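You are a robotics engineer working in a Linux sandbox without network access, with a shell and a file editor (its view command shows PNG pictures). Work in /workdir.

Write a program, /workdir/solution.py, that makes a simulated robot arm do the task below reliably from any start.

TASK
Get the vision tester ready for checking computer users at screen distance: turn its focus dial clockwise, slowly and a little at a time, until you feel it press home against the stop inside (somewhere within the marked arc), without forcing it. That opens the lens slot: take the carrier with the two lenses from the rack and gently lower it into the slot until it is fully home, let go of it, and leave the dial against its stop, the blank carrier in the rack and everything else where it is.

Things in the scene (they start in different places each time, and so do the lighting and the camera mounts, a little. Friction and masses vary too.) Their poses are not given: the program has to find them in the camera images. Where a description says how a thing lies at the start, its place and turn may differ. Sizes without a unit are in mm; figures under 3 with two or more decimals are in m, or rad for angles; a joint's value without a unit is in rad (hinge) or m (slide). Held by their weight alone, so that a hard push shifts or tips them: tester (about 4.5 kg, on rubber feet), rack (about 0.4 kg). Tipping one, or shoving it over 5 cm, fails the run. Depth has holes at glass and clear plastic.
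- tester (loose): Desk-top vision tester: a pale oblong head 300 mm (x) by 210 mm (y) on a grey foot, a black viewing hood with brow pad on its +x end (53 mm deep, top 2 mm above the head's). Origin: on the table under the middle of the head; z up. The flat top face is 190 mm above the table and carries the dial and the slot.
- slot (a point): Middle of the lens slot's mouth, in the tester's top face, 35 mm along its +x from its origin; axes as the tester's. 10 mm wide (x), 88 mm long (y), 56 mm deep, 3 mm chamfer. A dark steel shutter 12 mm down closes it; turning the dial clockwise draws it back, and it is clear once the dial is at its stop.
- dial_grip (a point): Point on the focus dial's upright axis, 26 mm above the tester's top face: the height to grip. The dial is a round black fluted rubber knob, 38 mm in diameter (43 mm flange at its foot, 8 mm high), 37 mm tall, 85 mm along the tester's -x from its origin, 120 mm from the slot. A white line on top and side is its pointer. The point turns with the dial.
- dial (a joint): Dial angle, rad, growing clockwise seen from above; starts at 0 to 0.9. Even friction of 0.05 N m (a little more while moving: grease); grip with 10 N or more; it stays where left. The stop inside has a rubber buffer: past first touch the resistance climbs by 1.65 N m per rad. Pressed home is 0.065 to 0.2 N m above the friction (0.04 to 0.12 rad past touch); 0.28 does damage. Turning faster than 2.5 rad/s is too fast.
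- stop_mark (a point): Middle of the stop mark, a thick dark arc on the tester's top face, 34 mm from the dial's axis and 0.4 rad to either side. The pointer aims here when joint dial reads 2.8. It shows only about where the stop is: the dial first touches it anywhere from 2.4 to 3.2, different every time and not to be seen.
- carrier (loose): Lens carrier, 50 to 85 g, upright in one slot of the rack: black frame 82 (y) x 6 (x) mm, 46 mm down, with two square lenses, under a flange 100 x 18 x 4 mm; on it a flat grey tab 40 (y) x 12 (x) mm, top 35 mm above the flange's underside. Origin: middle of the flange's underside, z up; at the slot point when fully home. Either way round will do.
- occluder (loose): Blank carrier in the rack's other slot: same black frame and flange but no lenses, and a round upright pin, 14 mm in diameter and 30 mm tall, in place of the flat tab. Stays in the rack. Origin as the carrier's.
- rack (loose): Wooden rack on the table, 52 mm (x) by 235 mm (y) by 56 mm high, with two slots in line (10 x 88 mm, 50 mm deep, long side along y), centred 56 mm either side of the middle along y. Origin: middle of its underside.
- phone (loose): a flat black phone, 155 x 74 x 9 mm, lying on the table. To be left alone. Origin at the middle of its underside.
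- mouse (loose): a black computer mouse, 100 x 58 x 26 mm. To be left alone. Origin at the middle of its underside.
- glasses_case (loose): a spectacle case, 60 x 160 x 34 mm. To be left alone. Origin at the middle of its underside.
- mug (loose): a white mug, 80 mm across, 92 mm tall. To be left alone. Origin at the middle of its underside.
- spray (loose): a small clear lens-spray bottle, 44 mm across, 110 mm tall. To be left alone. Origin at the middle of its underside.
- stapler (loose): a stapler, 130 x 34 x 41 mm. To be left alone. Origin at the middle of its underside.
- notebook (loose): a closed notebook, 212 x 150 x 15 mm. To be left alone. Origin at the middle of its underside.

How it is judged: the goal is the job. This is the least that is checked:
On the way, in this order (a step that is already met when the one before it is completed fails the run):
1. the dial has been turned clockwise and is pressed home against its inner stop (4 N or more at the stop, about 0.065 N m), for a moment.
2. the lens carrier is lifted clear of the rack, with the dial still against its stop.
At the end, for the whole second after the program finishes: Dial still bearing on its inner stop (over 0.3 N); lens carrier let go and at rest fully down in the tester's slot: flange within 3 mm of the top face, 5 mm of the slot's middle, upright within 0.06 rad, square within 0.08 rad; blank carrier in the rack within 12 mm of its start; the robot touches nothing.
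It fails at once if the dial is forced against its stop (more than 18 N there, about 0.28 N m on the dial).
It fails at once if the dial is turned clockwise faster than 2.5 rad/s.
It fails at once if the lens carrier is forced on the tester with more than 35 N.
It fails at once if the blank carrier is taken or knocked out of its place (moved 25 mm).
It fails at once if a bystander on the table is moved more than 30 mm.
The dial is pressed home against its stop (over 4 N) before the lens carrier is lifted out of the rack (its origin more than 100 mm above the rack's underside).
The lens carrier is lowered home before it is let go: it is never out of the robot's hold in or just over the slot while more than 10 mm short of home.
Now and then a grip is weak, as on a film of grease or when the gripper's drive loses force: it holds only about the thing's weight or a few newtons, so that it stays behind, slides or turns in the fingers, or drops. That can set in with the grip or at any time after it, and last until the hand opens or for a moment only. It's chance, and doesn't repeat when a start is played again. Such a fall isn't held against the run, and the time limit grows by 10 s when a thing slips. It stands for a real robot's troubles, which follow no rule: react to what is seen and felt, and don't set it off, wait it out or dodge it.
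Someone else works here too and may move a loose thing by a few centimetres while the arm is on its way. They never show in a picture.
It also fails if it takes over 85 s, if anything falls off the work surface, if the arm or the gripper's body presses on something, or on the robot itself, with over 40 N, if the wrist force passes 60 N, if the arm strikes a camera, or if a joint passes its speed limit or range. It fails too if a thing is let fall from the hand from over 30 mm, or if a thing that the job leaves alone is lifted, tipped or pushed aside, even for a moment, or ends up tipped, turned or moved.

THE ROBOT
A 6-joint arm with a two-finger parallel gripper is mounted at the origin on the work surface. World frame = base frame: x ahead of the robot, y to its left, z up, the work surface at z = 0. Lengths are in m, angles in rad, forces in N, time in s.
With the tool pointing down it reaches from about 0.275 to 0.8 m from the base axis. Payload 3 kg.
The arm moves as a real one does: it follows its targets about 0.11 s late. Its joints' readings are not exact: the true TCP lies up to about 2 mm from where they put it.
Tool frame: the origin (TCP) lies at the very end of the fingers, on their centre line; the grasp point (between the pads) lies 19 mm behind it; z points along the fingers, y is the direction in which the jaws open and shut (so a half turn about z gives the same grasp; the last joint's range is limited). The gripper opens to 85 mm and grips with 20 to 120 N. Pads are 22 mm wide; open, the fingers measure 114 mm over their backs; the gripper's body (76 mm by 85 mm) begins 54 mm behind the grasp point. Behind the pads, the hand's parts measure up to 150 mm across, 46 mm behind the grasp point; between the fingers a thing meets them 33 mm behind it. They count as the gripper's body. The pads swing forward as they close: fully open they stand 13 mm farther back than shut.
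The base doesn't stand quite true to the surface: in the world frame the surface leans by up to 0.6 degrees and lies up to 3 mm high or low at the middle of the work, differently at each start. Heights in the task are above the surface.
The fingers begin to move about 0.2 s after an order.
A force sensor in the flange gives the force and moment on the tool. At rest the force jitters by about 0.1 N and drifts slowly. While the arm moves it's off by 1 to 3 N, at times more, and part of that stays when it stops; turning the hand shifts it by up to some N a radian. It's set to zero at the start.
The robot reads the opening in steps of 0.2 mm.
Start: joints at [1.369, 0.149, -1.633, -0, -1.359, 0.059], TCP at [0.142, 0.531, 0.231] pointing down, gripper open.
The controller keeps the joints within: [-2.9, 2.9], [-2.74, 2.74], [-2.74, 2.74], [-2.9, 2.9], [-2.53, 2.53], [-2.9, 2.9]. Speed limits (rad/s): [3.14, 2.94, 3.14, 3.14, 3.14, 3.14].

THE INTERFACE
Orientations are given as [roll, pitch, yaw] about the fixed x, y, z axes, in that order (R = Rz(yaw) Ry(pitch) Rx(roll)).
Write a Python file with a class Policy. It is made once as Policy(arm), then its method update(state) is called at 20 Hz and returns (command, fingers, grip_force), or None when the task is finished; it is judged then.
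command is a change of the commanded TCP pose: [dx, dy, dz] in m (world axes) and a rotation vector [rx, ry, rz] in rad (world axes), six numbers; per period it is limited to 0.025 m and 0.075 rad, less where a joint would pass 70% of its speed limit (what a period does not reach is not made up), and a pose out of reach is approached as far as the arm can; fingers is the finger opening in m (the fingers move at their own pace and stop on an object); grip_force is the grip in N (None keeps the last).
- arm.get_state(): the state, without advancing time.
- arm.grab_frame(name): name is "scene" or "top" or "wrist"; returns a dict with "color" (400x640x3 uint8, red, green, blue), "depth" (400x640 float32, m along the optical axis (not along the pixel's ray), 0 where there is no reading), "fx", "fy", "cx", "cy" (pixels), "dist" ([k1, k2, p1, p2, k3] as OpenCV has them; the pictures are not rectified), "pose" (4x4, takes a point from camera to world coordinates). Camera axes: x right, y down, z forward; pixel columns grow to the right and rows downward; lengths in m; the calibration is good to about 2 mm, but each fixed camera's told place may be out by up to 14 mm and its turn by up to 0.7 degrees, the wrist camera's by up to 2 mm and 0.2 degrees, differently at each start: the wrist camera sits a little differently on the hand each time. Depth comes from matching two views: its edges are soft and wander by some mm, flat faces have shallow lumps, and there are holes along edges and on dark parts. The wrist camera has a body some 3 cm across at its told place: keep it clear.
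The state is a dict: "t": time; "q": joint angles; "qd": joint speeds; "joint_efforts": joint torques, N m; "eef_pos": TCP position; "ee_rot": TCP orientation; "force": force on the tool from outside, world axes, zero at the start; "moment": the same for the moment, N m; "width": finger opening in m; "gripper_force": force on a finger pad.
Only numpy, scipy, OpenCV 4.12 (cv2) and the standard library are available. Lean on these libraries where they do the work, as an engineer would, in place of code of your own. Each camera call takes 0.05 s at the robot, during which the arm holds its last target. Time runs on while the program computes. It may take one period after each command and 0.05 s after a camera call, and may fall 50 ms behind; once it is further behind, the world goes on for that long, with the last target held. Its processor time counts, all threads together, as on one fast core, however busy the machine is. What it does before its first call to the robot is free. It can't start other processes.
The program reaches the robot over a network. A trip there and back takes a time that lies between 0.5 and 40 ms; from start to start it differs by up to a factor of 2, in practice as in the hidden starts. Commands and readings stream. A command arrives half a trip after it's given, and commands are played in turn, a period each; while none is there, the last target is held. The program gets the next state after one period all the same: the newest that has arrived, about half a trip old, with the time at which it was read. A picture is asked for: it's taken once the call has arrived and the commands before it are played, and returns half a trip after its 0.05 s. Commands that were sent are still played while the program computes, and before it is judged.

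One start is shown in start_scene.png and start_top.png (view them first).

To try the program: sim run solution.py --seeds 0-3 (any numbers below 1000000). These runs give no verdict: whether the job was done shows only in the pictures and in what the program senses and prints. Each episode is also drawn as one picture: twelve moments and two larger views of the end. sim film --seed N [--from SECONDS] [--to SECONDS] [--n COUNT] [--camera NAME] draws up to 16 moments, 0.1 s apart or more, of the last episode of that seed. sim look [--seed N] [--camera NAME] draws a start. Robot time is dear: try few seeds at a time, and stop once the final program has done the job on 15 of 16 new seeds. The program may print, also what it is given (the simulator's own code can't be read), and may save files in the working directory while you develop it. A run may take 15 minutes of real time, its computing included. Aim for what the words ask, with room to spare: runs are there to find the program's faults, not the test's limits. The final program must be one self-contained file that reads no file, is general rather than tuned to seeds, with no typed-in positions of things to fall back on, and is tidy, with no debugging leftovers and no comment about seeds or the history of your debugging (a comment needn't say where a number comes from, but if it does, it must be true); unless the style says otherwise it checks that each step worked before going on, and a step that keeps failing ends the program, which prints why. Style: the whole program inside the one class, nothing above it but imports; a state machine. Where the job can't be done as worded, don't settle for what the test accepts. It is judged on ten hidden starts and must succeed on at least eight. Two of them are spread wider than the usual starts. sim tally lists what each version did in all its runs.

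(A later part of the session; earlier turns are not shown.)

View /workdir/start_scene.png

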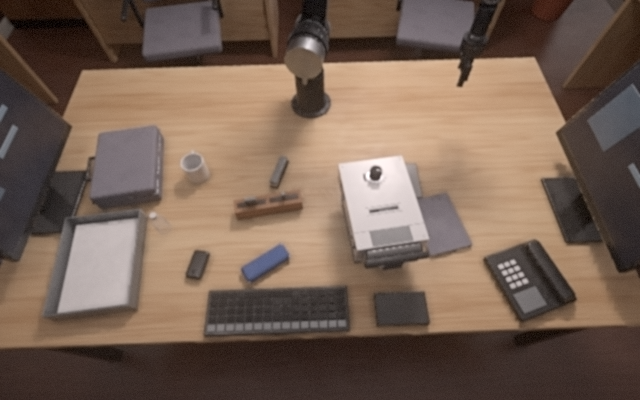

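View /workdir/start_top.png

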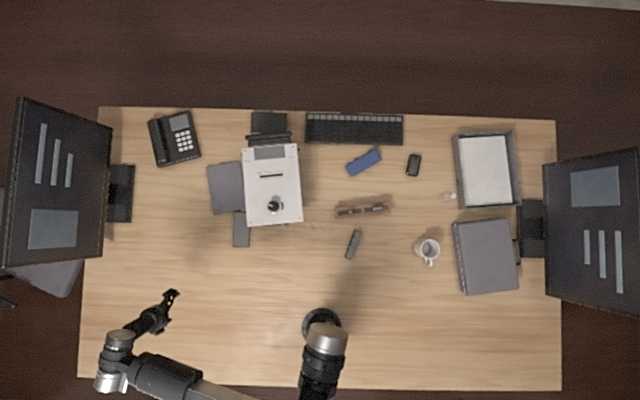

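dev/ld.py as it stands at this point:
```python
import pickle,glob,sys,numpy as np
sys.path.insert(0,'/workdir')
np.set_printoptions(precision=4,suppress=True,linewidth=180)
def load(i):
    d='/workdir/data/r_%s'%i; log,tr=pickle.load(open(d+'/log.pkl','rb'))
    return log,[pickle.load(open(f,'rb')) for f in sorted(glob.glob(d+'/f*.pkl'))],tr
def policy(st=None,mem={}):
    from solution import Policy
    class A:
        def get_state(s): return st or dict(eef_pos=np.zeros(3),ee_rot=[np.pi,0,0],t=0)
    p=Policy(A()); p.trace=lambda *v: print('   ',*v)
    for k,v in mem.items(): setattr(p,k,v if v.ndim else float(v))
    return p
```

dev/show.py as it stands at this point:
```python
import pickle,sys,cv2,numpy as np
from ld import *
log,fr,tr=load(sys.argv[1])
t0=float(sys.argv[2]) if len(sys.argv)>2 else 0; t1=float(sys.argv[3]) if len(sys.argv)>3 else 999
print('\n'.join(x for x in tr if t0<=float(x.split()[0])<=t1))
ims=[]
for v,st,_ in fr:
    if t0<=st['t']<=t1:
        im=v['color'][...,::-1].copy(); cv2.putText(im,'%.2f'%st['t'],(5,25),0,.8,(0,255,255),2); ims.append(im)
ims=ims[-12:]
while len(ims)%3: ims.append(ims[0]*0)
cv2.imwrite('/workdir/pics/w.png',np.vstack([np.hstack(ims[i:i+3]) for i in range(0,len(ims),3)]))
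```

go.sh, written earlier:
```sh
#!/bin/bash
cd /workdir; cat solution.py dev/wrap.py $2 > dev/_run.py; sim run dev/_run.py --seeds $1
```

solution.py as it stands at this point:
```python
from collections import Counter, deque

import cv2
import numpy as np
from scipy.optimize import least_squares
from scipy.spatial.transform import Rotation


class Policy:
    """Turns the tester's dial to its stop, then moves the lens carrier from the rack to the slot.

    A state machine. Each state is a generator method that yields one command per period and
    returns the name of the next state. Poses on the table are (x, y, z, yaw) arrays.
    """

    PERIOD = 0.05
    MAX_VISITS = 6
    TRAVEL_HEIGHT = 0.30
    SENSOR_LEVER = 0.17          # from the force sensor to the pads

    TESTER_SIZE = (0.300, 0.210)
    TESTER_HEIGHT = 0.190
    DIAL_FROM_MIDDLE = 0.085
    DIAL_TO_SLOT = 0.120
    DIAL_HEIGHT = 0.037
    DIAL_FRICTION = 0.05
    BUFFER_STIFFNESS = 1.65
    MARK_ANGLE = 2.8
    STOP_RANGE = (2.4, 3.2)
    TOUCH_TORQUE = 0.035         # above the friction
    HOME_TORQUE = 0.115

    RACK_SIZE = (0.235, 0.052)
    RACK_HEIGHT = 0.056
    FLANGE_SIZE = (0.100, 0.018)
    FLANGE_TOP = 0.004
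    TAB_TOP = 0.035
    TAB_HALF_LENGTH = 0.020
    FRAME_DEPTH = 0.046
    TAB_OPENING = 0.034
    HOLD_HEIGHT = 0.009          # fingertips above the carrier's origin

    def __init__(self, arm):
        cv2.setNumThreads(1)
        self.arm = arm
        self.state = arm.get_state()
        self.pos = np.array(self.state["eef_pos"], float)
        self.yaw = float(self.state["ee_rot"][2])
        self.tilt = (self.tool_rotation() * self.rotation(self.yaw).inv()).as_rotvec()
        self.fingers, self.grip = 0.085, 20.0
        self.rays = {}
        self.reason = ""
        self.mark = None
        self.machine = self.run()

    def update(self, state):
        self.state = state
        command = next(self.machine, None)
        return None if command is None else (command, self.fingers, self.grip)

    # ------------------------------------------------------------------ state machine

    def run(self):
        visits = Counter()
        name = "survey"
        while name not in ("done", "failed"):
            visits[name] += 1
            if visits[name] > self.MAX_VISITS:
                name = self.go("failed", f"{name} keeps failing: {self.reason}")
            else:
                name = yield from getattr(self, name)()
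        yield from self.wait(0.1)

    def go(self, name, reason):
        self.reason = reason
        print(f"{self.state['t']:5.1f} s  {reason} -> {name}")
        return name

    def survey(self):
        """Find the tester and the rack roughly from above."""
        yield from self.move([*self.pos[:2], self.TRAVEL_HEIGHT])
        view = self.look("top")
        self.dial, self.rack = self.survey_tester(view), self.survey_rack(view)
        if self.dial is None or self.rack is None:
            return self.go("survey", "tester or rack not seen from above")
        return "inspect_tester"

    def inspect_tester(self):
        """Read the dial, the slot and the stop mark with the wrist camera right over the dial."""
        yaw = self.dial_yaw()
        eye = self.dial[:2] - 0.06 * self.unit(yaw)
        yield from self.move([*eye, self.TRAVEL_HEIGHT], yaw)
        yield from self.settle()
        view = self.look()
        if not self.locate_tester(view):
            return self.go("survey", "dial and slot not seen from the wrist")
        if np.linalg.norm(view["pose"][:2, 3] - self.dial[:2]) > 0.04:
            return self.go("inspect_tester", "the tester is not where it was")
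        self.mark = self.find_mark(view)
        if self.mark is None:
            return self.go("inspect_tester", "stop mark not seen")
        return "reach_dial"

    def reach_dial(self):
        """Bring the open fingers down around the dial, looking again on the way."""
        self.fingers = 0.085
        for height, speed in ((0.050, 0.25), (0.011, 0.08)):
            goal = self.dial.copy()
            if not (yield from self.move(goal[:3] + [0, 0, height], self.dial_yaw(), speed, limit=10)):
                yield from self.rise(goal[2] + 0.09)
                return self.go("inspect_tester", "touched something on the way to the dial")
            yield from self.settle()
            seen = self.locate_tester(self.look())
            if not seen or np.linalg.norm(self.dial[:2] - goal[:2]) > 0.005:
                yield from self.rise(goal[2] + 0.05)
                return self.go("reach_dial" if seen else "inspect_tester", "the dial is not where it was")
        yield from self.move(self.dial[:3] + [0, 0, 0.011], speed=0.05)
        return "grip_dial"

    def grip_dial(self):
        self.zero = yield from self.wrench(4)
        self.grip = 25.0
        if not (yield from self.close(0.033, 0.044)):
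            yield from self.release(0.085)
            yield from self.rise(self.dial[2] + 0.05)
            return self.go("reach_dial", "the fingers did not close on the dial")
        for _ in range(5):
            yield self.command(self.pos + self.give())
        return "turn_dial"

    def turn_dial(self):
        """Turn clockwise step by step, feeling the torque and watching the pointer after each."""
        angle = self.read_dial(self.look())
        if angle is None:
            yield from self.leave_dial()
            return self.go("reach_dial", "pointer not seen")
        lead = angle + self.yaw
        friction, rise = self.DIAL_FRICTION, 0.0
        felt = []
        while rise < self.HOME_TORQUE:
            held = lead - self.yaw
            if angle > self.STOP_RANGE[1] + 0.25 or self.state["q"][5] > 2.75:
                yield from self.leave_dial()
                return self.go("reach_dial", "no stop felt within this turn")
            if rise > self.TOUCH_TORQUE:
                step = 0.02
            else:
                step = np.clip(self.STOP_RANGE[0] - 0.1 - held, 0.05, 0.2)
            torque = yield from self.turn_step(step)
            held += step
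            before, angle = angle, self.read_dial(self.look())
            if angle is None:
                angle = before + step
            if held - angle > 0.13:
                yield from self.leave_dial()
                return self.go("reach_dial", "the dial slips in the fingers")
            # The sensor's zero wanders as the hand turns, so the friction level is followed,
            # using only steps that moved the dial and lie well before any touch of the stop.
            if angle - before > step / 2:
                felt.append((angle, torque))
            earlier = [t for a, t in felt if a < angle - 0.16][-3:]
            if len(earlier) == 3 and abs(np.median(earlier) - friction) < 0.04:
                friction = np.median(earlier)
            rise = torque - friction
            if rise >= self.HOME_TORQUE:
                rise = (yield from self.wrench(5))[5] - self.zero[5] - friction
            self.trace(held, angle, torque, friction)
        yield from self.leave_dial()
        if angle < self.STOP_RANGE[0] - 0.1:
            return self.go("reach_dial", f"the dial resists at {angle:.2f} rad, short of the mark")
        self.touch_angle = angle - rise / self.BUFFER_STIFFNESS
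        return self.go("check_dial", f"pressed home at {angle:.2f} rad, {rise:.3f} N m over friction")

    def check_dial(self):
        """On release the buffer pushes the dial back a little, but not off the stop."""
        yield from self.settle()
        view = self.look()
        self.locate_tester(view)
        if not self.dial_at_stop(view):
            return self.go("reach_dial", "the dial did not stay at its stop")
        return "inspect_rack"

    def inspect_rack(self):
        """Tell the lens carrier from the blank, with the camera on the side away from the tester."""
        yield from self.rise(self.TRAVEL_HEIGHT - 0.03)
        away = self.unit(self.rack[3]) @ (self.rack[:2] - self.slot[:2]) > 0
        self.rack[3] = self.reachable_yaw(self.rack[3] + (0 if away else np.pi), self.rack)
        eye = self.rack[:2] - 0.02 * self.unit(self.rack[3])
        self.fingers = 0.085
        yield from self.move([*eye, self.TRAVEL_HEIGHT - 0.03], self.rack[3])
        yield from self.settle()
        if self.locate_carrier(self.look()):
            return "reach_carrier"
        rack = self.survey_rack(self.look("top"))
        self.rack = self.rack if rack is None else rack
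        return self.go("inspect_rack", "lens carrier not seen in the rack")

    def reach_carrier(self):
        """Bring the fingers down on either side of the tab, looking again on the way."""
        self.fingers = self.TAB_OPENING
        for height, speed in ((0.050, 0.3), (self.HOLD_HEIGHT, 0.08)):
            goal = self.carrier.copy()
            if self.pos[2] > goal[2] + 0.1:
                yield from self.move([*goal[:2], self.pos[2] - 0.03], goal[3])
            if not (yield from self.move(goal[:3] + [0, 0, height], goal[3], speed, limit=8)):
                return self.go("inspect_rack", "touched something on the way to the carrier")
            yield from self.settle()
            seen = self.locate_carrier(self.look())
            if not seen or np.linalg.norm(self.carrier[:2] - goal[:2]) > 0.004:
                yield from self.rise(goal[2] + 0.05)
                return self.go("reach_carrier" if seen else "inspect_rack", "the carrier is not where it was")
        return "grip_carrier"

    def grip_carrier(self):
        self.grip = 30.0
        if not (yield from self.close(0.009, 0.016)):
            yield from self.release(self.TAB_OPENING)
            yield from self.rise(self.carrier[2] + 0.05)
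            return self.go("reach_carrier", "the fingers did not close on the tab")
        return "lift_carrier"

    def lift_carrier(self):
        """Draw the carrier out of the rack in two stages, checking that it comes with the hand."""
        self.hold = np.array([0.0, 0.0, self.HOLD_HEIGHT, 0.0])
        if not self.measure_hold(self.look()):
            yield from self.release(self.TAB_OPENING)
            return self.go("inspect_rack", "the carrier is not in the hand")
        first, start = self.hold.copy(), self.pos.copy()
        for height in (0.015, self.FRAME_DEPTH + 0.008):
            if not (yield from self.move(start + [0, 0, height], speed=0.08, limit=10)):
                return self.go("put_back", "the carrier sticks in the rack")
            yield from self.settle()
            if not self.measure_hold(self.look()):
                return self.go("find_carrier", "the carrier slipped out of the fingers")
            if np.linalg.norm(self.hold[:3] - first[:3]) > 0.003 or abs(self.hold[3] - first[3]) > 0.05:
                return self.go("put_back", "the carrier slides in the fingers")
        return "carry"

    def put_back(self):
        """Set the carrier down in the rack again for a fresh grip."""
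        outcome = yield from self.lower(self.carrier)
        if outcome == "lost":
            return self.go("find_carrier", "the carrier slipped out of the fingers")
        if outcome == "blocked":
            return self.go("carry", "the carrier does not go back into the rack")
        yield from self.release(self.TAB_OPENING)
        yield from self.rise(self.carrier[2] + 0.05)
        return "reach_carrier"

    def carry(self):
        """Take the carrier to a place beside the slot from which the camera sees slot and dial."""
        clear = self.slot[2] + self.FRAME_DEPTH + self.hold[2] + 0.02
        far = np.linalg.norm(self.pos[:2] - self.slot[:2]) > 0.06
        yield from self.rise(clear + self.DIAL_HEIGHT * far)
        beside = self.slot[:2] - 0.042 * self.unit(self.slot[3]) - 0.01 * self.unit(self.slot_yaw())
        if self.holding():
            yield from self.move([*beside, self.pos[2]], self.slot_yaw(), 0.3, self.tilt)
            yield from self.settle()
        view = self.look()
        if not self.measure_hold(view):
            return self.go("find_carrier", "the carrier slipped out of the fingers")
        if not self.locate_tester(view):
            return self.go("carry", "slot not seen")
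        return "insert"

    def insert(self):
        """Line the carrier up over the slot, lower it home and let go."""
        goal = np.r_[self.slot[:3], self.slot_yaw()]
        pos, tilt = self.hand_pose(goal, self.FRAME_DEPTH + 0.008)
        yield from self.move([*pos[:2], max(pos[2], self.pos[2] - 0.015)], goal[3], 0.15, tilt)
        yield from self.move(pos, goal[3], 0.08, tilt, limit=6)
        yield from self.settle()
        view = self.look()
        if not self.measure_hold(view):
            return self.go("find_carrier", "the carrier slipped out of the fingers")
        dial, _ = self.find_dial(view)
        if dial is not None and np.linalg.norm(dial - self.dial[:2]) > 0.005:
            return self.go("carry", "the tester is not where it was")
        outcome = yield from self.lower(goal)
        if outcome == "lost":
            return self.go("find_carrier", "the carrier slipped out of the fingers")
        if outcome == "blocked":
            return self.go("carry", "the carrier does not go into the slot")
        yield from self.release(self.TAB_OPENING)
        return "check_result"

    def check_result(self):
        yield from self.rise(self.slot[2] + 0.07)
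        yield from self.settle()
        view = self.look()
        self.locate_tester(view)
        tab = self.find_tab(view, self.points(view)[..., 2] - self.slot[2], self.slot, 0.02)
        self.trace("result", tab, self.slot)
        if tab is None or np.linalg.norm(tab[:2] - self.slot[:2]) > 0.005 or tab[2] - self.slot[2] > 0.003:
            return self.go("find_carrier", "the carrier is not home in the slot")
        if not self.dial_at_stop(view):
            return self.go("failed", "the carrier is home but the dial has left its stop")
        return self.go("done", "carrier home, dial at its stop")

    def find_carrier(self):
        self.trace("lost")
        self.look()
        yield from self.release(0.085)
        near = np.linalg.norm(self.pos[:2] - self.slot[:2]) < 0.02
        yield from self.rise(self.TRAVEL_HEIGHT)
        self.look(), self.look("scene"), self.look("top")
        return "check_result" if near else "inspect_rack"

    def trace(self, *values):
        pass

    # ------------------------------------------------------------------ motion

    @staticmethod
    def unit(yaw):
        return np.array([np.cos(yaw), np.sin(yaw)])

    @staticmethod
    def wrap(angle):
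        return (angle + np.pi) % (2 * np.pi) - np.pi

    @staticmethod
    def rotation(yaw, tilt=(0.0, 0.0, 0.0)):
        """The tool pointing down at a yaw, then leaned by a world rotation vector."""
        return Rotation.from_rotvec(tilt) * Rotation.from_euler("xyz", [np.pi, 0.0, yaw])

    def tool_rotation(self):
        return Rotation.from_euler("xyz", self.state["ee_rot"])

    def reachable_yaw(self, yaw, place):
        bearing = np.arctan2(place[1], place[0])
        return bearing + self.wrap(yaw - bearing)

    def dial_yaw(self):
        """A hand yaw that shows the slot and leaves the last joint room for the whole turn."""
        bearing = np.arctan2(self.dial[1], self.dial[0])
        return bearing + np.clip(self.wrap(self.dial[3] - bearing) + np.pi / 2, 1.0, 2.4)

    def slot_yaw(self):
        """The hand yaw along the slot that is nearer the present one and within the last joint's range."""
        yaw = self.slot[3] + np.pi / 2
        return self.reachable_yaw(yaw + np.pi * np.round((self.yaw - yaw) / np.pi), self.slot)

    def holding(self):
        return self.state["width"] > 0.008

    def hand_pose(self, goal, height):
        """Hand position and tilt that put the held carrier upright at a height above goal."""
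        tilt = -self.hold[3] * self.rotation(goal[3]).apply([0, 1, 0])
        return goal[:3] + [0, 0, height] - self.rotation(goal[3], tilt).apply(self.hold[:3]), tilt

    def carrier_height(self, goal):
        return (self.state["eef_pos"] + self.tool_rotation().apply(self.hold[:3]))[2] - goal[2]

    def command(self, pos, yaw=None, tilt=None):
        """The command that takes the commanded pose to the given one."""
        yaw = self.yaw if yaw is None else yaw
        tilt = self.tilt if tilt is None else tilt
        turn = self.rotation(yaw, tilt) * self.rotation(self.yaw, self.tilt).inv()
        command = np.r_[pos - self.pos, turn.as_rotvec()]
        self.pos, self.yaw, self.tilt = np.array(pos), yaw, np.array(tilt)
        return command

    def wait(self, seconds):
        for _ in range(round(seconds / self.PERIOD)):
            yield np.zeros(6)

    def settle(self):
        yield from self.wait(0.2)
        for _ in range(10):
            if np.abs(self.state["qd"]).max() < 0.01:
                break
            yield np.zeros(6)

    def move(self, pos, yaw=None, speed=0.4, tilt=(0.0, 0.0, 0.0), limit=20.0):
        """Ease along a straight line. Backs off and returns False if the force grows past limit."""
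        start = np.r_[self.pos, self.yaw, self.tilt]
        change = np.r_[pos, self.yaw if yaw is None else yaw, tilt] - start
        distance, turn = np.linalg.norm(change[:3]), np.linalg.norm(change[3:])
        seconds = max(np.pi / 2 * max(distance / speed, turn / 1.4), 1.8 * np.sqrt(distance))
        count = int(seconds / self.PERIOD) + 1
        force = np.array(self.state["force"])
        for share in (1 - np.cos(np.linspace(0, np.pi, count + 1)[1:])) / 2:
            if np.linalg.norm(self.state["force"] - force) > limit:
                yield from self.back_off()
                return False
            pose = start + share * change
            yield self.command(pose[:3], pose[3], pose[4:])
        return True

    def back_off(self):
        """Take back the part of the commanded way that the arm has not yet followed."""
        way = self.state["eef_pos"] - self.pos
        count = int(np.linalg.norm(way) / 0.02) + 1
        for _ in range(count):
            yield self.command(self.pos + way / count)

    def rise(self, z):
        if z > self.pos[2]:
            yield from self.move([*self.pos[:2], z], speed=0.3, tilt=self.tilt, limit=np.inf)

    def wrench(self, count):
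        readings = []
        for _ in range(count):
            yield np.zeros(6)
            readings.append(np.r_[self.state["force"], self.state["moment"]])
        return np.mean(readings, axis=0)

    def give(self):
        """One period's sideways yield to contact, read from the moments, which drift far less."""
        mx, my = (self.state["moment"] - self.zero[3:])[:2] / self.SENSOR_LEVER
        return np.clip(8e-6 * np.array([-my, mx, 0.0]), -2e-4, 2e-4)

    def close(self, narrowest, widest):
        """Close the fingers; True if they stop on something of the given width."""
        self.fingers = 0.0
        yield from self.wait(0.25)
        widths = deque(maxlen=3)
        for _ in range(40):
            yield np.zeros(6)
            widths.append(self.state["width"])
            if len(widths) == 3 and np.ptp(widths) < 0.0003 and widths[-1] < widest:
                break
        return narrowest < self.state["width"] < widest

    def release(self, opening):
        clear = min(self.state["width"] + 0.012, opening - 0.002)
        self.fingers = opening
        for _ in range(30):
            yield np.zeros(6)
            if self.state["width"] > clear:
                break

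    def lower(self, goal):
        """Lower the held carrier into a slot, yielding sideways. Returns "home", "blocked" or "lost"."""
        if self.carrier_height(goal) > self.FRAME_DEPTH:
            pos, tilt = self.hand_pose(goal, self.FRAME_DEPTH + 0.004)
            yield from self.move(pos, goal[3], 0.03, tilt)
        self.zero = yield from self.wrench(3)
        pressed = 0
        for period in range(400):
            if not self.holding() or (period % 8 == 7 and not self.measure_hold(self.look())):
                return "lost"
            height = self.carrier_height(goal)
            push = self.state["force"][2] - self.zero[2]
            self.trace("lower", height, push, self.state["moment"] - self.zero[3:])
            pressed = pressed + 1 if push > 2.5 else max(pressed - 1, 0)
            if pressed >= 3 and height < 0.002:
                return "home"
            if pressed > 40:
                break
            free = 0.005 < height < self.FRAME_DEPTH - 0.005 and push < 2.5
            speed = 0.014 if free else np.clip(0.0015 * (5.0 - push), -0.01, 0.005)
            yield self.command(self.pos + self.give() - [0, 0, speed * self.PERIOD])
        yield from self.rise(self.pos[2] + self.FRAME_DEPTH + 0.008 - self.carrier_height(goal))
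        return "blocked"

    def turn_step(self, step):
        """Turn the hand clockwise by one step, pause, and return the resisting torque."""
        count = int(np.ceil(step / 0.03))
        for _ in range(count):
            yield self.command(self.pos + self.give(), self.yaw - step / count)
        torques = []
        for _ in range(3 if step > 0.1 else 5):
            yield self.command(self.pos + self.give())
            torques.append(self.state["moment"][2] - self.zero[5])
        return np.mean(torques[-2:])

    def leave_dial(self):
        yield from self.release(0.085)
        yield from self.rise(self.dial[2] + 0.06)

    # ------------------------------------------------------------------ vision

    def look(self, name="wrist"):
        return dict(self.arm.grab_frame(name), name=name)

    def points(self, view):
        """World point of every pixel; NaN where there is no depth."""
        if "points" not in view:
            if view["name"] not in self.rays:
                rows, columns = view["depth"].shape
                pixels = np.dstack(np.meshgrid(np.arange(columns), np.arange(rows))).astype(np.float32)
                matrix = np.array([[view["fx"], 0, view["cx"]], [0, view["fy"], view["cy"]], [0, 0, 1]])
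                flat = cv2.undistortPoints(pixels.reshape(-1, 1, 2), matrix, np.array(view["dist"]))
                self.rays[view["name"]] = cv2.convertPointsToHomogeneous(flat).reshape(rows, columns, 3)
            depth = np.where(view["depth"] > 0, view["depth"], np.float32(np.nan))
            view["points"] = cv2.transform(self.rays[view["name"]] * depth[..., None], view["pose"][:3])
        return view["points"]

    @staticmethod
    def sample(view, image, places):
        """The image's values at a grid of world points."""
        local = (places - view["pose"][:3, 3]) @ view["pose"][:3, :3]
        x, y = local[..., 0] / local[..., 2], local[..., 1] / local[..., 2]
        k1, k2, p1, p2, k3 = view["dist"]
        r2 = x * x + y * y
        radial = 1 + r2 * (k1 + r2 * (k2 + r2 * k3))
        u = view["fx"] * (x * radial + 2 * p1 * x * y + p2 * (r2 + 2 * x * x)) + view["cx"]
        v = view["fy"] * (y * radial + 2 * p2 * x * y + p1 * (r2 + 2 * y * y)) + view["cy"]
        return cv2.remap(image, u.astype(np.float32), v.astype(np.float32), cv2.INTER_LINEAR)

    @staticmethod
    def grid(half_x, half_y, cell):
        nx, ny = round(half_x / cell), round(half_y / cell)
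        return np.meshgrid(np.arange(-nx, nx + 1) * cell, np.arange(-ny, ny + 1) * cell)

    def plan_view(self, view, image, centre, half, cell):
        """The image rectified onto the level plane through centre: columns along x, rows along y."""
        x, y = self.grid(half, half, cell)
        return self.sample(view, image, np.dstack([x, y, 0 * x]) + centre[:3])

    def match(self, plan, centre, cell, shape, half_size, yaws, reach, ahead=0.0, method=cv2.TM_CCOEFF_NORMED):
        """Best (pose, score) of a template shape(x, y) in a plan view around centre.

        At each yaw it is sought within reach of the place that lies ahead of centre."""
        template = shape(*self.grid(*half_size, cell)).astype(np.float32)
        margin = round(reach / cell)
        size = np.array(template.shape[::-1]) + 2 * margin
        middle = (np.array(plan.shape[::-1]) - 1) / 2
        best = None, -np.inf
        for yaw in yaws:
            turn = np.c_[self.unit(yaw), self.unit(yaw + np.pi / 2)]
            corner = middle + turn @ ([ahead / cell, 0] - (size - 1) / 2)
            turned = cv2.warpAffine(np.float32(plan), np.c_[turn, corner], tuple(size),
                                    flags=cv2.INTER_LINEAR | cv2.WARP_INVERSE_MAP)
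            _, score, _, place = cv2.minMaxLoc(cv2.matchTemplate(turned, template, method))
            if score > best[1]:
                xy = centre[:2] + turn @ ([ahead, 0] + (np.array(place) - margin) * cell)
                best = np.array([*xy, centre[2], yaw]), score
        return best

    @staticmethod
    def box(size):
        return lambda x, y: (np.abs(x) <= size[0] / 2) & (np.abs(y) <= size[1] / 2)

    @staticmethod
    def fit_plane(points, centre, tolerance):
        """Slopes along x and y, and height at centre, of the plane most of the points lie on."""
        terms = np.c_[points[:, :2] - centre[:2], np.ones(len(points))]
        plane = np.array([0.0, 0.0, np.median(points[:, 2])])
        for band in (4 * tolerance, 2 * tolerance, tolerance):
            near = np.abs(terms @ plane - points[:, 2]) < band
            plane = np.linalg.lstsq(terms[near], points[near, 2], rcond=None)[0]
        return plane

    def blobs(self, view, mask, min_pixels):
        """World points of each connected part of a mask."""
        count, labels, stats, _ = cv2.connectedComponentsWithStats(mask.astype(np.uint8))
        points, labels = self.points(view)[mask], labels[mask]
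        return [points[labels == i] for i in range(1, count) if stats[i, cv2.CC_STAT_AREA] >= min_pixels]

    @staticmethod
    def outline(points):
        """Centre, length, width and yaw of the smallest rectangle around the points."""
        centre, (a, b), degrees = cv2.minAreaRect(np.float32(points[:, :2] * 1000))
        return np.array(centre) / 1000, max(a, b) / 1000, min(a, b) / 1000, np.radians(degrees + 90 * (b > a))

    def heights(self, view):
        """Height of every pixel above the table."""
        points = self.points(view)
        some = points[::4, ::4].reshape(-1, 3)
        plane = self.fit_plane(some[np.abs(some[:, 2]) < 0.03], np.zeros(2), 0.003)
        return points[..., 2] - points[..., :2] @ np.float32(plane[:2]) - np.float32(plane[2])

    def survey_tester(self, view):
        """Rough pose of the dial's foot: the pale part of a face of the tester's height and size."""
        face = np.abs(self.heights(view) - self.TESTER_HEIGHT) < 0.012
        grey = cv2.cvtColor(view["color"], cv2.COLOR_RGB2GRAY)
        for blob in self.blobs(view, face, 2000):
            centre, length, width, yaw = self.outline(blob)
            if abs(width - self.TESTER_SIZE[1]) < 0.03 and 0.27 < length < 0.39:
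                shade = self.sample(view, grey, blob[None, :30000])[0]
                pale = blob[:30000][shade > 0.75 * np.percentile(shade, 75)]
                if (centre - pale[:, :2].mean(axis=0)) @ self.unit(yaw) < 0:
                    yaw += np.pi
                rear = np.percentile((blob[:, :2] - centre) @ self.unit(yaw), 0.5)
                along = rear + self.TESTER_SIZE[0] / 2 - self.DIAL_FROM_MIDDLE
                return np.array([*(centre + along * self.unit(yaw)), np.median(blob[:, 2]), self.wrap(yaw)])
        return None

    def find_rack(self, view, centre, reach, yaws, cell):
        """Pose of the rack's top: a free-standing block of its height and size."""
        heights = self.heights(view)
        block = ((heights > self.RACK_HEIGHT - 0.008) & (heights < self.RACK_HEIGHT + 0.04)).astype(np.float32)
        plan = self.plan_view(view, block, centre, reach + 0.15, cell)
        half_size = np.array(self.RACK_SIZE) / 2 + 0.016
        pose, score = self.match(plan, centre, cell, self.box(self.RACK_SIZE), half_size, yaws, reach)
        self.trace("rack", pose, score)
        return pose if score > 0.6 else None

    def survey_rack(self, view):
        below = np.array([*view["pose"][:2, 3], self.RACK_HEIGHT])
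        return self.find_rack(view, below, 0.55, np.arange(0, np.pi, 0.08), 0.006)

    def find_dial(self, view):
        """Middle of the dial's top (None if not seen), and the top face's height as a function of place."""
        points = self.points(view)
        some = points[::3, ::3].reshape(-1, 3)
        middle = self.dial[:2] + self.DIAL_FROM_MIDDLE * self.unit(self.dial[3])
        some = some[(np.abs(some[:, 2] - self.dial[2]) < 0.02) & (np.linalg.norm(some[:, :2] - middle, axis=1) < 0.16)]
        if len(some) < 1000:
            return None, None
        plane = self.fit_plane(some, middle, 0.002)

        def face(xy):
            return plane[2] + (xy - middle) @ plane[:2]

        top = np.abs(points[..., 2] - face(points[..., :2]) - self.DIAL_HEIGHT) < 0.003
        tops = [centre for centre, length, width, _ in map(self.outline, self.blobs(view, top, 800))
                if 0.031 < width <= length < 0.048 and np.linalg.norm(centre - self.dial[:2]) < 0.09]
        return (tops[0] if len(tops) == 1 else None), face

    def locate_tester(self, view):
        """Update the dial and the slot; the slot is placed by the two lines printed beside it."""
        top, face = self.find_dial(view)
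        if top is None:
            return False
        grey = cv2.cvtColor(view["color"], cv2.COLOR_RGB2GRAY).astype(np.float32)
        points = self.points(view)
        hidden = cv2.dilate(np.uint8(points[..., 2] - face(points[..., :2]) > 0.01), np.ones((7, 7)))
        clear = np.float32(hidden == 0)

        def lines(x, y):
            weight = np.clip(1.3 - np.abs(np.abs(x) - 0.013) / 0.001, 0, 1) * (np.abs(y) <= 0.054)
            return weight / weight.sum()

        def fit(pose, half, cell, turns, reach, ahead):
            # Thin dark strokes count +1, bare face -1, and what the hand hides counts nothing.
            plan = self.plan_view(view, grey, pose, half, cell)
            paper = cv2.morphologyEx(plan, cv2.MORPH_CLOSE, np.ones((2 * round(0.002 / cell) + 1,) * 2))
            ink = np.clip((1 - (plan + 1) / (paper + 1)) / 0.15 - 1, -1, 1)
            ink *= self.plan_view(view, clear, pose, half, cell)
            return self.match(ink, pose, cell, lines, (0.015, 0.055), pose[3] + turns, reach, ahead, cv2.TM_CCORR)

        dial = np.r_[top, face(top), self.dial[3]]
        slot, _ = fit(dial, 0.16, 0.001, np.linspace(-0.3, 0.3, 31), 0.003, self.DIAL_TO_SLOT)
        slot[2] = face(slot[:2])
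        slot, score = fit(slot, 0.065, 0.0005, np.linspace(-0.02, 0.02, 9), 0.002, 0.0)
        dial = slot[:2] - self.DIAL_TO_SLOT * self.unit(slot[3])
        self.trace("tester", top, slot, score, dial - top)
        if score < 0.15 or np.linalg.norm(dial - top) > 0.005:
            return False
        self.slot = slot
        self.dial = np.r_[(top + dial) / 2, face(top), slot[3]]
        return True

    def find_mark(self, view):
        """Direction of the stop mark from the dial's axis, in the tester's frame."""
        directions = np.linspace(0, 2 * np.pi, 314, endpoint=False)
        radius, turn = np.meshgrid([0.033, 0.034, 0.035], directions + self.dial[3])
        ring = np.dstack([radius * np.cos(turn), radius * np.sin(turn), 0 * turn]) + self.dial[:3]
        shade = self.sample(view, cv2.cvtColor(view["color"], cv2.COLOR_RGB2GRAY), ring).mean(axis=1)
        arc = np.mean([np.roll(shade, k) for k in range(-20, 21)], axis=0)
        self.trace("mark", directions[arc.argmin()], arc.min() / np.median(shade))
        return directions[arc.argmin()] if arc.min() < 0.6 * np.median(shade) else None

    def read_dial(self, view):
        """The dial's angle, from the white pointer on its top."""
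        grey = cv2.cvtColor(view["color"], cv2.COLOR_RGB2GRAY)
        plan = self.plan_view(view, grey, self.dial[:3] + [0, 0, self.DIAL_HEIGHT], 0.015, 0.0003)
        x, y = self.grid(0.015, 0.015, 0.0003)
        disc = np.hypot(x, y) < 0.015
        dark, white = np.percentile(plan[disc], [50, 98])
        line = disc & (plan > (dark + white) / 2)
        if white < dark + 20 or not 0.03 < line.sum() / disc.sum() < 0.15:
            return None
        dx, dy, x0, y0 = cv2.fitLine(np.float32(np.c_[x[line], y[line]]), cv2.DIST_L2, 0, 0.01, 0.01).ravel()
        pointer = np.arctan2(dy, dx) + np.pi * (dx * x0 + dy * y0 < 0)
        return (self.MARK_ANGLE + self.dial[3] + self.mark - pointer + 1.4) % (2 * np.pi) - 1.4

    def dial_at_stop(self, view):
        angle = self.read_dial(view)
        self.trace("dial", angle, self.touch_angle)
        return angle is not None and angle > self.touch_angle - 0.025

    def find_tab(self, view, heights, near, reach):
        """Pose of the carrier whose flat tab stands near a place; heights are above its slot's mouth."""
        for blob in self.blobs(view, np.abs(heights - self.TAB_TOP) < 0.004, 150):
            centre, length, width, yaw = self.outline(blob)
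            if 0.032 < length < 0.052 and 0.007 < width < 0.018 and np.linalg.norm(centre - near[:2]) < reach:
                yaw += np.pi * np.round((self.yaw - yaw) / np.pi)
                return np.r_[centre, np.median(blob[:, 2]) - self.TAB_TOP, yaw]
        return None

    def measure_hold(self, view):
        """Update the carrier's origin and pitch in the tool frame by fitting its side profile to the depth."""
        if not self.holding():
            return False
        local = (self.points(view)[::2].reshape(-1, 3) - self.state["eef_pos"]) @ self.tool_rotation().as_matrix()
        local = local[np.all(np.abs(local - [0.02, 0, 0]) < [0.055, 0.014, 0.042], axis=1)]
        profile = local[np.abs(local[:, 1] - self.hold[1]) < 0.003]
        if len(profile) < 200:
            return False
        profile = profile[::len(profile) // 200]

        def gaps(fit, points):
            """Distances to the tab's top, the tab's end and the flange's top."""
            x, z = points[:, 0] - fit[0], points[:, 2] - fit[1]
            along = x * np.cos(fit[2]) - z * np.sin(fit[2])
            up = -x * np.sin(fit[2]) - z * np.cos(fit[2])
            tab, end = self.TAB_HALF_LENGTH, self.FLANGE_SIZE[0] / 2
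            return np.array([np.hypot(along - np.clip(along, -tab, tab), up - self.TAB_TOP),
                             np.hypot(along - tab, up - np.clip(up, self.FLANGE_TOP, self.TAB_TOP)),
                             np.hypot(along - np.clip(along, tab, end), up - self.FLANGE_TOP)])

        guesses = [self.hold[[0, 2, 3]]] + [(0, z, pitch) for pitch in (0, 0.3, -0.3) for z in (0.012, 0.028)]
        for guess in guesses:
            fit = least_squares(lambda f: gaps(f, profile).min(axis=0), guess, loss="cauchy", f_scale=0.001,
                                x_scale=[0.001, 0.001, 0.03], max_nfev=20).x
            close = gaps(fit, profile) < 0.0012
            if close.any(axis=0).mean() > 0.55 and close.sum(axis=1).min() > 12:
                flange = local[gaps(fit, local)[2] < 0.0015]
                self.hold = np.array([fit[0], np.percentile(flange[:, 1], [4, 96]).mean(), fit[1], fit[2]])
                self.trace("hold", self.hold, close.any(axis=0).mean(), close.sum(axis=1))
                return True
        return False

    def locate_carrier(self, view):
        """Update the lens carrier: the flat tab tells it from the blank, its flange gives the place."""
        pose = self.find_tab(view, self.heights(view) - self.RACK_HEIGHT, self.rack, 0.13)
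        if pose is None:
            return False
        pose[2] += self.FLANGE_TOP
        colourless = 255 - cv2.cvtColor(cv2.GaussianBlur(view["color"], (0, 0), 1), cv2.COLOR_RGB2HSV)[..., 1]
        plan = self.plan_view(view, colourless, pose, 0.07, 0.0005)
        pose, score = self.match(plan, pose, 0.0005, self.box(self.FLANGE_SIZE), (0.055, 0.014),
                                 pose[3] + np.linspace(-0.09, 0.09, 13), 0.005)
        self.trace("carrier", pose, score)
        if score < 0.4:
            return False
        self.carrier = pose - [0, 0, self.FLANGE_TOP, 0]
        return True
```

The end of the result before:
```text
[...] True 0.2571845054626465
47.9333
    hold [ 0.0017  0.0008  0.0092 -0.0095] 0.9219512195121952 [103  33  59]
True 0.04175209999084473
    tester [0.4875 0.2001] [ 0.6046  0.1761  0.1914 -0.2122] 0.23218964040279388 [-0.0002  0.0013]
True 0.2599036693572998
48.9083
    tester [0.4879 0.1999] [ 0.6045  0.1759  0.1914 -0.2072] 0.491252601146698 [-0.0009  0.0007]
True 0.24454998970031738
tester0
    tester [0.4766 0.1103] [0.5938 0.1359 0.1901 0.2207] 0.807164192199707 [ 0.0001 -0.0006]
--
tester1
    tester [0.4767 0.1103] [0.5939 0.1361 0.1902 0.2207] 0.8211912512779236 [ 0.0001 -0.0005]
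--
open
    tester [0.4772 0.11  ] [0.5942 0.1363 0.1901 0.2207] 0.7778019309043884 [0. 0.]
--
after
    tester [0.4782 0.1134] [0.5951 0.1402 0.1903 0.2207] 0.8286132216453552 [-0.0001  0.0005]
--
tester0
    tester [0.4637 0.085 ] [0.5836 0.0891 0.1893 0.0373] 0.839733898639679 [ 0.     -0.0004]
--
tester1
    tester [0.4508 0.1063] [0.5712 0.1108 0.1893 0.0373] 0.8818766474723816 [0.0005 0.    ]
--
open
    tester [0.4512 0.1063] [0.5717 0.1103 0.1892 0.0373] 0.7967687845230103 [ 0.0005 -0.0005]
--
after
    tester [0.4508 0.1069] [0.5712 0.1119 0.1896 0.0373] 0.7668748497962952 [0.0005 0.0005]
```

```bash
cd /workdir; python3 - <<'E'
s=open('solution.py').read()
def sub(a,b):
    global s
    assert s.count(a)==1,(a,s.count(a)); s=s.replace(a,b)
sub("        pressed = 0\n","        levels = deque([np.inf] * 40, maxlen=40)\n")
sub('''            pressed = pressed + 1 if push > 2.5 else max(pressed - 1, 0)
            if pressed >= 3 and height < 0.002:
                return "home"
            if pressed > 40:
''','''            levels.append(self.state["eef_pos"][2])
            if push > 3.0 and height < 0.002 and levels[-4] - levels[-1] < 0.0002:
                return "home"
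            if levels[0] - levels[-1] < 0.0003:
''')
open('solution.py','w').write(s)
E
time dev/go.sh 0-3
```

```text
seed 0: ran (45.38 s, 0.47 s of it while the program computed)
  peaks (forces smoothed over 0.04 s; joint_speed as a share of its limit): {'wrist_N': 36.3, 'joint_speed': 0.28}
  printed:
     21.3 s  pressed home at 3.30 rad, 0.145 N m over friction -> check_dial
     43.8 s  carrier home, dial at its stop -> done
    id 460264 end 44.1
seed 1: ran (43.24 s, 0.76 s of it while the program computed)
  peaks (forces smoothed over 0.04 s; joint_speed as a share of its limit): {'wrist_N': 30.87, 'joint_speed': 0.38}
  printed:
     19.9 s  pressed home at 2.91 rad, 0.124 N m over friction -> check_dial
     41.6 s  carrier home, dial at its stop -> done
    id 443837 end 41.9
seed 2: ran (45.38 s, 0.53 s of it while the program computed)
  peaks (forces smoothed over 0.04 s; joint_speed as a share of its limit): {'wrist_N': 26.59, 'joint_speed': 0.28}
  printed:
     21.1 s  pressed home at 3.15 rad, 0.140 N m over friction -> check_dial
     43.8 s  carrier home, dial at its stop -> done
    id 448671 end 44.0
seed 3: ran (41.48 s, 0.45 s of it while the program computed)
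  peaks (forces smoothed over 0.04 s; joint_speed as a share of its limit): {'wrist_N': 19.51, 'joint_speed': 0.36}; upsets: ['tester was moved 25 mm at 3.8 s']
  printed:
      4.3 s  the dial is not where it was -> reach_dial
     20.0 s  pressed home at 2.86 rad, 0.121 N m over friction -> check_dial
     39.9 s  carrier home, dial at its stop -> done
    id 449631 end 40.2
seed 0 drawn, picture: /workdir/pics/film_17_0.png
seed 1 drawn, picture: /workdir/pics/film_17_1.png
seed 2 drawn, picture: /workdir/pics/film_17_2.png
seed 3 drawn, picture: /workdir/pics/film_17_3.png
4 run

real	1m58.411s
user	0m0.059s
sys	0m0.019s
```

```bash
cd /workdir; cat > dev/pk.py <<'E'
from ld import *
for i in sys.argv[1:]:
    log,fr,tr=load(i); F=np.array([l['force'] for l in log]); n=np.linalg.norm(F,axis=1); k=n.argmax()
    print(i,'peak',log[k]['t'],F[k])
    for l in log[k-8:k+6]: print('  %.2f'%l['t'],l['cp'],l['eef_pos'],l['force'].round(1),l['moment'].round(2),round(l['width'],4),round(l['gripper_force'],1))
E
python3 dev/pk.py 460264 443837 448671 449631; python3 dev/show.py 460264 33 | awk 'NR%3==0 || !/lower/'
```

```text
460264 peak 7.3667 [-8.6989 -0.0877 34.9086]
  6.88 [0.479  0.2052 0.2061] [0.4804 0.2056 0.2065] [-14.2   5.3  27.5] [0.97 2.88 0.07] 0.037 24.2
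  7.02 [0.4789 0.2052 0.2061] [0.4804 0.2056 0.2065] [-14.3   5.2  29.1] [1.02 2.83 0.07] 0.037 24.4
  7.07 [0.4787 0.2053 0.2061] [0.4804 0.2056 0.2065] [-13.2   3.4  29.4] [0.67 2.58 0.07] 0.037 24.3
  7.12 [0.4786 0.2053 0.2061] [0.4803 0.2057 0.2065] [-11.1   1.7  30.5] [0.29 2.23 0.07] 0.037 24.4
  7.17 [0.4785 0.2053 0.2061] [0.4803 0.2058 0.2064] [-9.9  1.1 31.9] [0.19 2.1  0.08] 0.037 24.5
  7.22 [0.4784 0.2053 0.2061] [0.4803 0.2058 0.2064] [-9.8  1.  31.7] [0.16 2.04 0.08] 0.037 24.5
  7.27 [0.4783 0.2053 0.2061] [0.4802 0.2058 0.2064] [-9.6  0.7 33. ] [0.13 1.98 0.09] 0.037 24.6
  7.32 [0.4782 0.2054 0.2061] [0.4802 0.2058 0.2064] [-8.9 -0.7 33.8] [0.07 1.95 0.08] 0.037 24.6
  7.37 [0.4781 0.2054 0.2061] [0.4802 0.2058 0.2064] [-8.7 -0.1 34.9] [0.07 1.9  0.07] 0.037 24.7
  7.42 [0.478  0.2054 0.2061] [0.4802 0.2059 0.2064] [-8.6 -0.9 34.4] [0.02 1.83 0.06] 0.037 24.7
  7.47 [0.478  0.2054 0.2061] [0.4801 0.2058 0.2064] [-5.1 -0.6 29.9] [0.11 1.33 0.06] 0.037 24.5
  7.60 [0.4779 0.2054 0.2061] [0.48   0.2058 0.2065] [-1.2  1.4 28.2] [0.32 0.6  0.05] 0.037 24.3
  7.65 [0.4779 0.2054 0.2061] [0.48   0.2058 0.2065] [-1.3  1.2 28.4] [0.33 0.6  0.05] 0.037 24.3
  7.70 [0.4778 0.2054 0.2061] [0.4799 0.2058 0.2065] [-1.4  1.8 28. ] [0.4  0.6  0.06] 0.037 24.3
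443837 peak 11.3333 [-6.3315  0.0996 31.3401]
  10.85 [0.4747 0.1099 0.2025] [0.4776 0.111  0.203 ] [-5.2 -0.5 31. ] [-0.29  0.53  0.07] 0.037 25.1
  10.98 [0.4746 0.1099 0.2025] [0.4776 0.111  0.203 ] [-5.1 -1.  30.6] [-0.3   0.54  0.07] 0.037 25.1
  11.03 [0.4746 0.1098 0.2025] [0.4776 0.111  0.203 ] [-5.1 -0.7 30.7] [-0.29  0.53  0.08] 0.037 25.1
  11.08 [0.4746 0.1098 0.2025] [0.4776 0.111  0.203 ] [-6.1 -0.8 31.3] [-0.29  0.55  0.09] 0.037 25.1
  11.13 [0.4746 0.1098 0.2025] [0.4776 0.111  0.203 ] [-5.9 -1.2 30.2] [-0.28  0.58  0.08] 0.037 25.1
  11.18 [0.4745 0.1098 0.2025] [0.4776 0.111  0.203 ] [-6.  -0.7 31.3] [-0.26  0.57  0.1 ] 0.037 25.1
  11.23 [0.4745 0.1098 0.2025] [0.4776 0.111  0.203 ] [-6.6 -1.3 30.8] [-0.27  0.61  0.07] 0.037 25.1
  11.28 [0.4745 0.1098 0.2025] [0.4776 0.111  0.203 ] [-6.1 -1.3 30.8] [-0.25  0.61  0.07] 0.037 25.1
  11.33 [0.4744 0.1098 0.2025] [0.4776 0.111  0.203 ] [-6.3  0.1 31.3] [-0.24  0.61  0.08] 0.037 25.1
  11.38 [0.4744 0.1098 0.2025] [0.4776 0.111  0.203 ] [-5.7  0.1 31.4] [-0.24  0.63  0.09] 0.037 25.1
  11.43 [0.4744 0.1097 0.2025] [0.4776 0.111  0.203 ] [-5.4 -0.3 27.1] [-0.15  0.37  0.05] 0.037 24.8
  11.57 [0.4744 0.1097 0.2025] [0.4774 0.111  0.203 ] [-0.4  1.  25.1] [ 0.08 -0.42  0.05] 0.037 24.7
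  11.62 [0.4744 0.1097 0.2025] [0.4774 0.111  0.203 ] [-1.3  1.  25.1] [ 0.08 -0.41  0.06] 0.037 24.7
  11.67 [0.4744 0.1097 0.2025] [0.4774 0.111  0.203 ] [-1.3  0.3 25. ] [ 0.1  -0.41  0.06] 0.037 24.7
448671 peak 9.325 [-9.9232  8.4542 23.1561]
  8.84 [0.4841 0.1992 0.2023] [0.4865 0.1977 0.2021] [-12.2   9.7  18.8] [2.26 2.39 0.07] 0.037 25.3
  8.97 [0.484  0.1994 0.2023] [0.4865 0.1977 0.2021] [-11.7  10.   17.9] [2.31 2.42 0.07] 0.037 25.3
  9.03 [0.4839 0.1995 0.2023] [0.4865 0.1977 0.2021] [-13.    9.5  17.7] [2.35 2.43 0.06] 0.037 25.3
  9.07 [0.4838 0.1996 0.2023] [0.4865 0.1977 0.2021] [-13.4  11.   18.3] [2.4  2.45 0.07] 0.037 25.3
  9.12 [0.4837 0.1997 0.2023] [0.4865 0.1977 0.2021] [-12.8   9.5  17.7] [2.48 2.48 0.08] 0.037 25.4
  9.18 [0.4836 0.1998 0.2023] [0.4865 0.1977 0.2021] [-13.3  10.7  17.9] [2.56 2.52 0.08] 0.037 25.4
  9.22 [0.4834 0.1999 0.2023] [0.4865 0.1977 0.2021] [-13.2  11.   17.1] [2.64 2.56 0.07] 0.037 25.4
  9.28 [0.4833 0.2    0.2023] [0.4865 0.1977 0.202 ] [-12.2  11.3  20.1] [2.68 2.4  0.08] 0.037 25.6
  9.32 [0.4832 0.2002 0.2023] [0.4863 0.1979 0.202 ] [-9.9  8.5 23.2] [2.04 1.83 0.07] 0.037 25.5
  9.38 [0.4831 0.2003 0.2023] [0.4863 0.1979 0.202 ] [-9.7  7.7 23.1] [1.77 1.67 0.06] 0.037 25.5
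  9.43 [0.483  0.2004 0.2023] [0.4863 0.198  0.202 ] [-9.2  6.3 22.7] [1.65 1.6  0.05] 0.037 25.5
  9.56 [0.483  0.2004 0.2023] [0.4863 0.198  0.202 ] [-9.   4.7 22.6] [1.46 1.49 0.02] 0.037 25.5
  9.61 [0.4829 0.2005 0.2023] [0.4863 0.198  0.202 ] [-8.5  5.4 22.6] [1.43 1.48 0.06] 0.037 25.5
  9.66 [0.4828 0.2006 0.2023] [0.4863 0.1981 0.202 ] [-7.5  4.5 22.6] [1.36 1.44 0.06] 0.037 25.5
449631 peak 13.7917 [-1.6792 -0.9072 19.3311]
  13.32 [0.4492 0.1087 0.1995] [0.4512 0.1063 0.1995] [-1.5  0.5 18.3] [ 0.72 -0.01  0.07] 0.037 24.5
  13.38 [0.4492 0.1087 0.1995] [0.4512 0.1063 0.1995] [-0.1 -0.4 18.4] [ 0.67 -0.    0.08] 0.037 24.5
  13.43 [0.4492 0.1088 0.1995] [0.4512 0.1063 0.1995] [-2.2 -0.8 19.2] [0.65 0.01 0.07] 0.037 24.5
  13.47 [0.4492 0.1088 0.1995] [0.4513 0.1063 0.1995] [-1.3 -0.7 18.6] [ 0.64 -0.04  0.08] 0.037 24.5
  13.53 [0.4492 0.1088 0.1995] [0.4513 0.1063 0.1995] [-1.  -0.1 17.8] [ 0.64 -0.06  0.06] 0.037 24.5
  13.57 [0.4492 0.1088 0.1995] [0.4513 0.1063 0.1995] [-1.3 -0.  17.5] [ 0.64 -0.07  0.06] 0.037 24.5
  13.69 [0.4492 0.1089 0.1995] [0.4513 0.1063 0.1995] [-1.  -0.4 18.3] [ 0.62 -0.09  0.06] 0.037 24.5
  13.74 [0.4492 0.1089 0.1995] [0.4513 0.1063 0.1995] [-1.8 -0.9 18.4] [ 0.62 -0.07  0.05] 0.037 24.5
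  13.79 [0.4492 0.1089 0.1995] [0.4513 0.1063 0.1995] [-1.7 -0.9 19.3] [ 0.59 -0.11  0.06] 0.037 24.5
  13.84 [0.4492 0.109  0.1995] [0.4513 0.1063 0.1995] [-1.1 -0.8 18.2] [ 0.59 -0.11  0.05] 0.037 24.5
  13.89 [0.4492 0.109  0.1995] [0.4513 0.1063 0.1995] [-1.3 -0.7 18.1] [ 0.59 -0.12  0.04] 0.037 24.5
  13.94 [0.4492 0.109  0.1995] [0.4513 0.1063 0.1995] [-1.5 -0.3 18.2] [ 0.6  -0.12  0.03] 0.037 24.5
  13.99 [0.4492 0.109  0.1995] [0.4513 0.1063 0.1995] [-1.2 -0.6 18.4] [ 0.59 -0.12  0.05] 0.037 24.5
  14.11 [0.4492 0.1091 0.1995] [0.4513 0.1063 0.1995] [-1.3 -0.1 18.1] [ 0.59 -0.12  0.05] 0.037 24.5
33.77 hold [ 0.0008  0.0006  0.0093 -0.0035] 0.9707 [108  33  66] | e6 0.779
33.77 tester [0.4808 0.2077] [ 0.597   0.1798  0.1949 -0.2431] 0.7546 [-0.0003  0.001 ] | e6 0.779
35.38 hold [ 0.0009  0.0005  0.0093 -0.0076] 0.9366 [104  34  63] | e6 -0.717
35.97 lower 0.0502 0.6587 [ 0.0111 -0.0125  0.0063] | e6 0.777
36.12 lower 0.0502 0.9758 [ 0.0097 -0.0393 -0.0059] | e6 0.776
36.22 hold [ 0.0008  0.0006  0.0094 -0.0053] 0.9463 [102  34  65] | e6 0.771
36.22 lower 0.0494 0.5259 [ 0.0261 -0.0573  0.0077] | e6 0.771
36.44 lower 0.0487 -0.0912 [ 0.0259 -0.0205 -0.0016] | e6 0.778
36.59 lower 0.0482 0.4194 [ 0.0304 -0.035   0.0126] | e6 0.769
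36.69 hold [ 0.0007  0.0006  0.0097 -0.005 ] 0.9554 [106  31  62] | e6 0.763
36.69 lower 0.0471 -0.1729 [ 0.0246 -0.0263  0.0176] | e6 0.763
36.92 lower 0.0459 0.5624 [ 0.0278 -0.0613  0.0031] | e6 0.763
37.07 lower 0.0454 -0.0520 [ 0.0197 -0.0484  0.0115] | e6 0.772
37.17 hold [ 0.0008  0.0005  0.0094 -0.0066] 0.9317 [102  34  62] | e6 0.772
37.17 lower 0.0453 0.3906 [-0.0006 -0.0437  0.0158] | e6 0.772
37.39 lower 0.0448 0.2985 [-0.0156 -0.0457 -0.0017] | e6 0.776
37.54 lower 0.0443 0.2975 [-0.0095 -0.0609 -0.0002] | e6 0.773
37.64 hold [ 0.0008  0.0006  0.0096 -0.0066] 0.9559 [102  34  67] | e6 0.761
37.64 lower 0.0434 0.2621 [-0.016  -0.0393  0.0035] | e6 0.761
37.88 lower 0.0421 0.7716 [-0.0109 -0.0314 -0.0007] | e6 0.791
38.02 lower 0.0416 0.6085 [ 0.012  -0.0301  0.0133] | e6 0.780
38.12 hold [ 0.0009  0.0006  0.0095 -0.0043] 0.9279 [104  33  64] | e6 0.792
38.12 lower 0.0413 0.3026 [-0.0054 -0.0359 -0.0125] | e6 0.792
38.36 lower 0.0407 0.5075 [-0.0106 -0.0606  0.0125] | e6 0.759
38.51 lower 0.0389 0.1958 [ 0.0138 -0.0391  0.0108] | e6 0.767
38.61 hold [ 0.0009  0.0006  0.0098 -0.0048] 0.9324 [103  33  64] | e6 0.776
38.61 lower 0.0367 -0.4152 [ 0.0202 -0.0282  0.0059] | e6 0.776
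38.84 lower 0.0346 -0.0754 [ 0.017  -0.0402  0.005 ] | e6 0.778
38.99 lower 0.0328 0.2499 [ 0.0512 -0.0427  0.0077] | e6 0.767
39.09 hold [ 0.0009  0.0005  0.0097 -0.0038] 0.8858 [105  34  62] | e6 0.764
39.09 lower 0.0314 0.4069 [ 0.0652 -0.0236  0.0135] | e6 0.764
39.33 lower 0.0292 -0.1414 [ 0.0253 -0.0221  0.0053] | e6 0.785
39.48 lower 0.0273 0.2229 [ 0.0076 -0.0306  0.0079] | e6 0.767
39.58 hold [ 0.0007  0.0005  0.0095 -0.0132] 0.7523 [91 28 54] | e6 0.767
39.58 lower 0.0259 -0.1543 [ 0.0362 -0.0569  0.02  ] | e6 0.767
39.80 lower 0.0237 0.4955 [ 0.0176 -0.0494  0.0202] | e6 0.762
39.95 lower 0.0218 -0.0728 [ 0.0422 -0.0421  0.0059] | e6 0.775
40.05 hold [ 0.0009  0.0006  0.0096 -0.006 ] 0.7636 [91 26 57] | e6 0.775
40.05 lower 0.0202 -0.5001 [ 0.0247 -0.0455  0.0177] | e6 0.775
40.27 lower 0.0180 0.3914 [ 0.0136 -0.0334  0.0128] | e6 0.770
40.42 lower 0.0161 0.3154 [ 0.0464 -0.0242  0.0161] | e6 0.770
40.52 hold [ 0.0008  0.0005  0.0097 -0.0055] 0.7512 [81 27 49] | e6 0.778
40.52 lower 0.0145 0.4784 [ 0.0386 -0.0403  0.0098] | e6 0.778
40.75 lower 0.0123 0.5671 [ 0.0295 -0.0305  0.0216] | e6 0.778
40.90 lower 0.0104 0.7929 [ 0.0346 -0.02    0.0067] | e6 0.759
41.00 hold [ 0.0009  0.0005  0.0097 -0.0072] 0.7214 [78 26 48] | e6 0.764
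41.00 lower 0.0090 0.2582 [ 0.0204 -0.0276  0.0101] | e6 0.764
41.23 lower 0.0067 -0.1849 [ 0.0145 -0.0584  0.0098] | e6 0.774
41.38 lower 0.0048 -0.2256 [ 0.0211 -0.0371  0.0084] | e6 0.782
41.48 hold [ 0.0008  0.0006  0.0097 -0.0052] 0.7353 [79 26 50] | e6 0.770
41.48 lower 0.0034 -0.3288 [ 0.0388 -0.0282  0.011 ] | e6 0.770
41.72 lower 0.0024 -0.3285 [ 0.052  -0.0214  0.0138] | e6 0.776
41.87 lower 0.0017 0.1966 [ 0.0235 -0.0401  0.0179] | e6 0.787
41.97 hold [ 0.001   0.0006  0.0094 -0.0052] 0.7330 [82 26 50] | e6 0.765
41.97 lower 0.0014 0.1509 [ 0.024  -0.0517  0.0093] | e6 0.765
42.20 lower 0.0006 -0.7547 [ 0.0274 -0.0472  0.0068] | e6 0.781
42.35 lower -0.0000 1.7823 [-0.0074 -0.0069  0.0077] | e6 0.770
42.45 hold [ 0.0008  0.0005  0.0092 -0.0109] 0.7415 [83 25 48] | e6 0.782
42.45 lower 0.0000 4.1039 [0.0491 0.0779 0.0378] | e6 0.782
43.78 tester [0.4804 0.2073] [ 0.5967  0.1795  0.1949 -0.2431] 0.6989 [-0.0002  0.0011] | e6 -0.032
43.78 result [ 0.5973  0.1807  0.1947 -1.8356] [ 0.5967  0.1795  0.1949 -0.2431] | e6 -0.032
43.78 dial 3.2018 3.2149 | e6 -0.032
```

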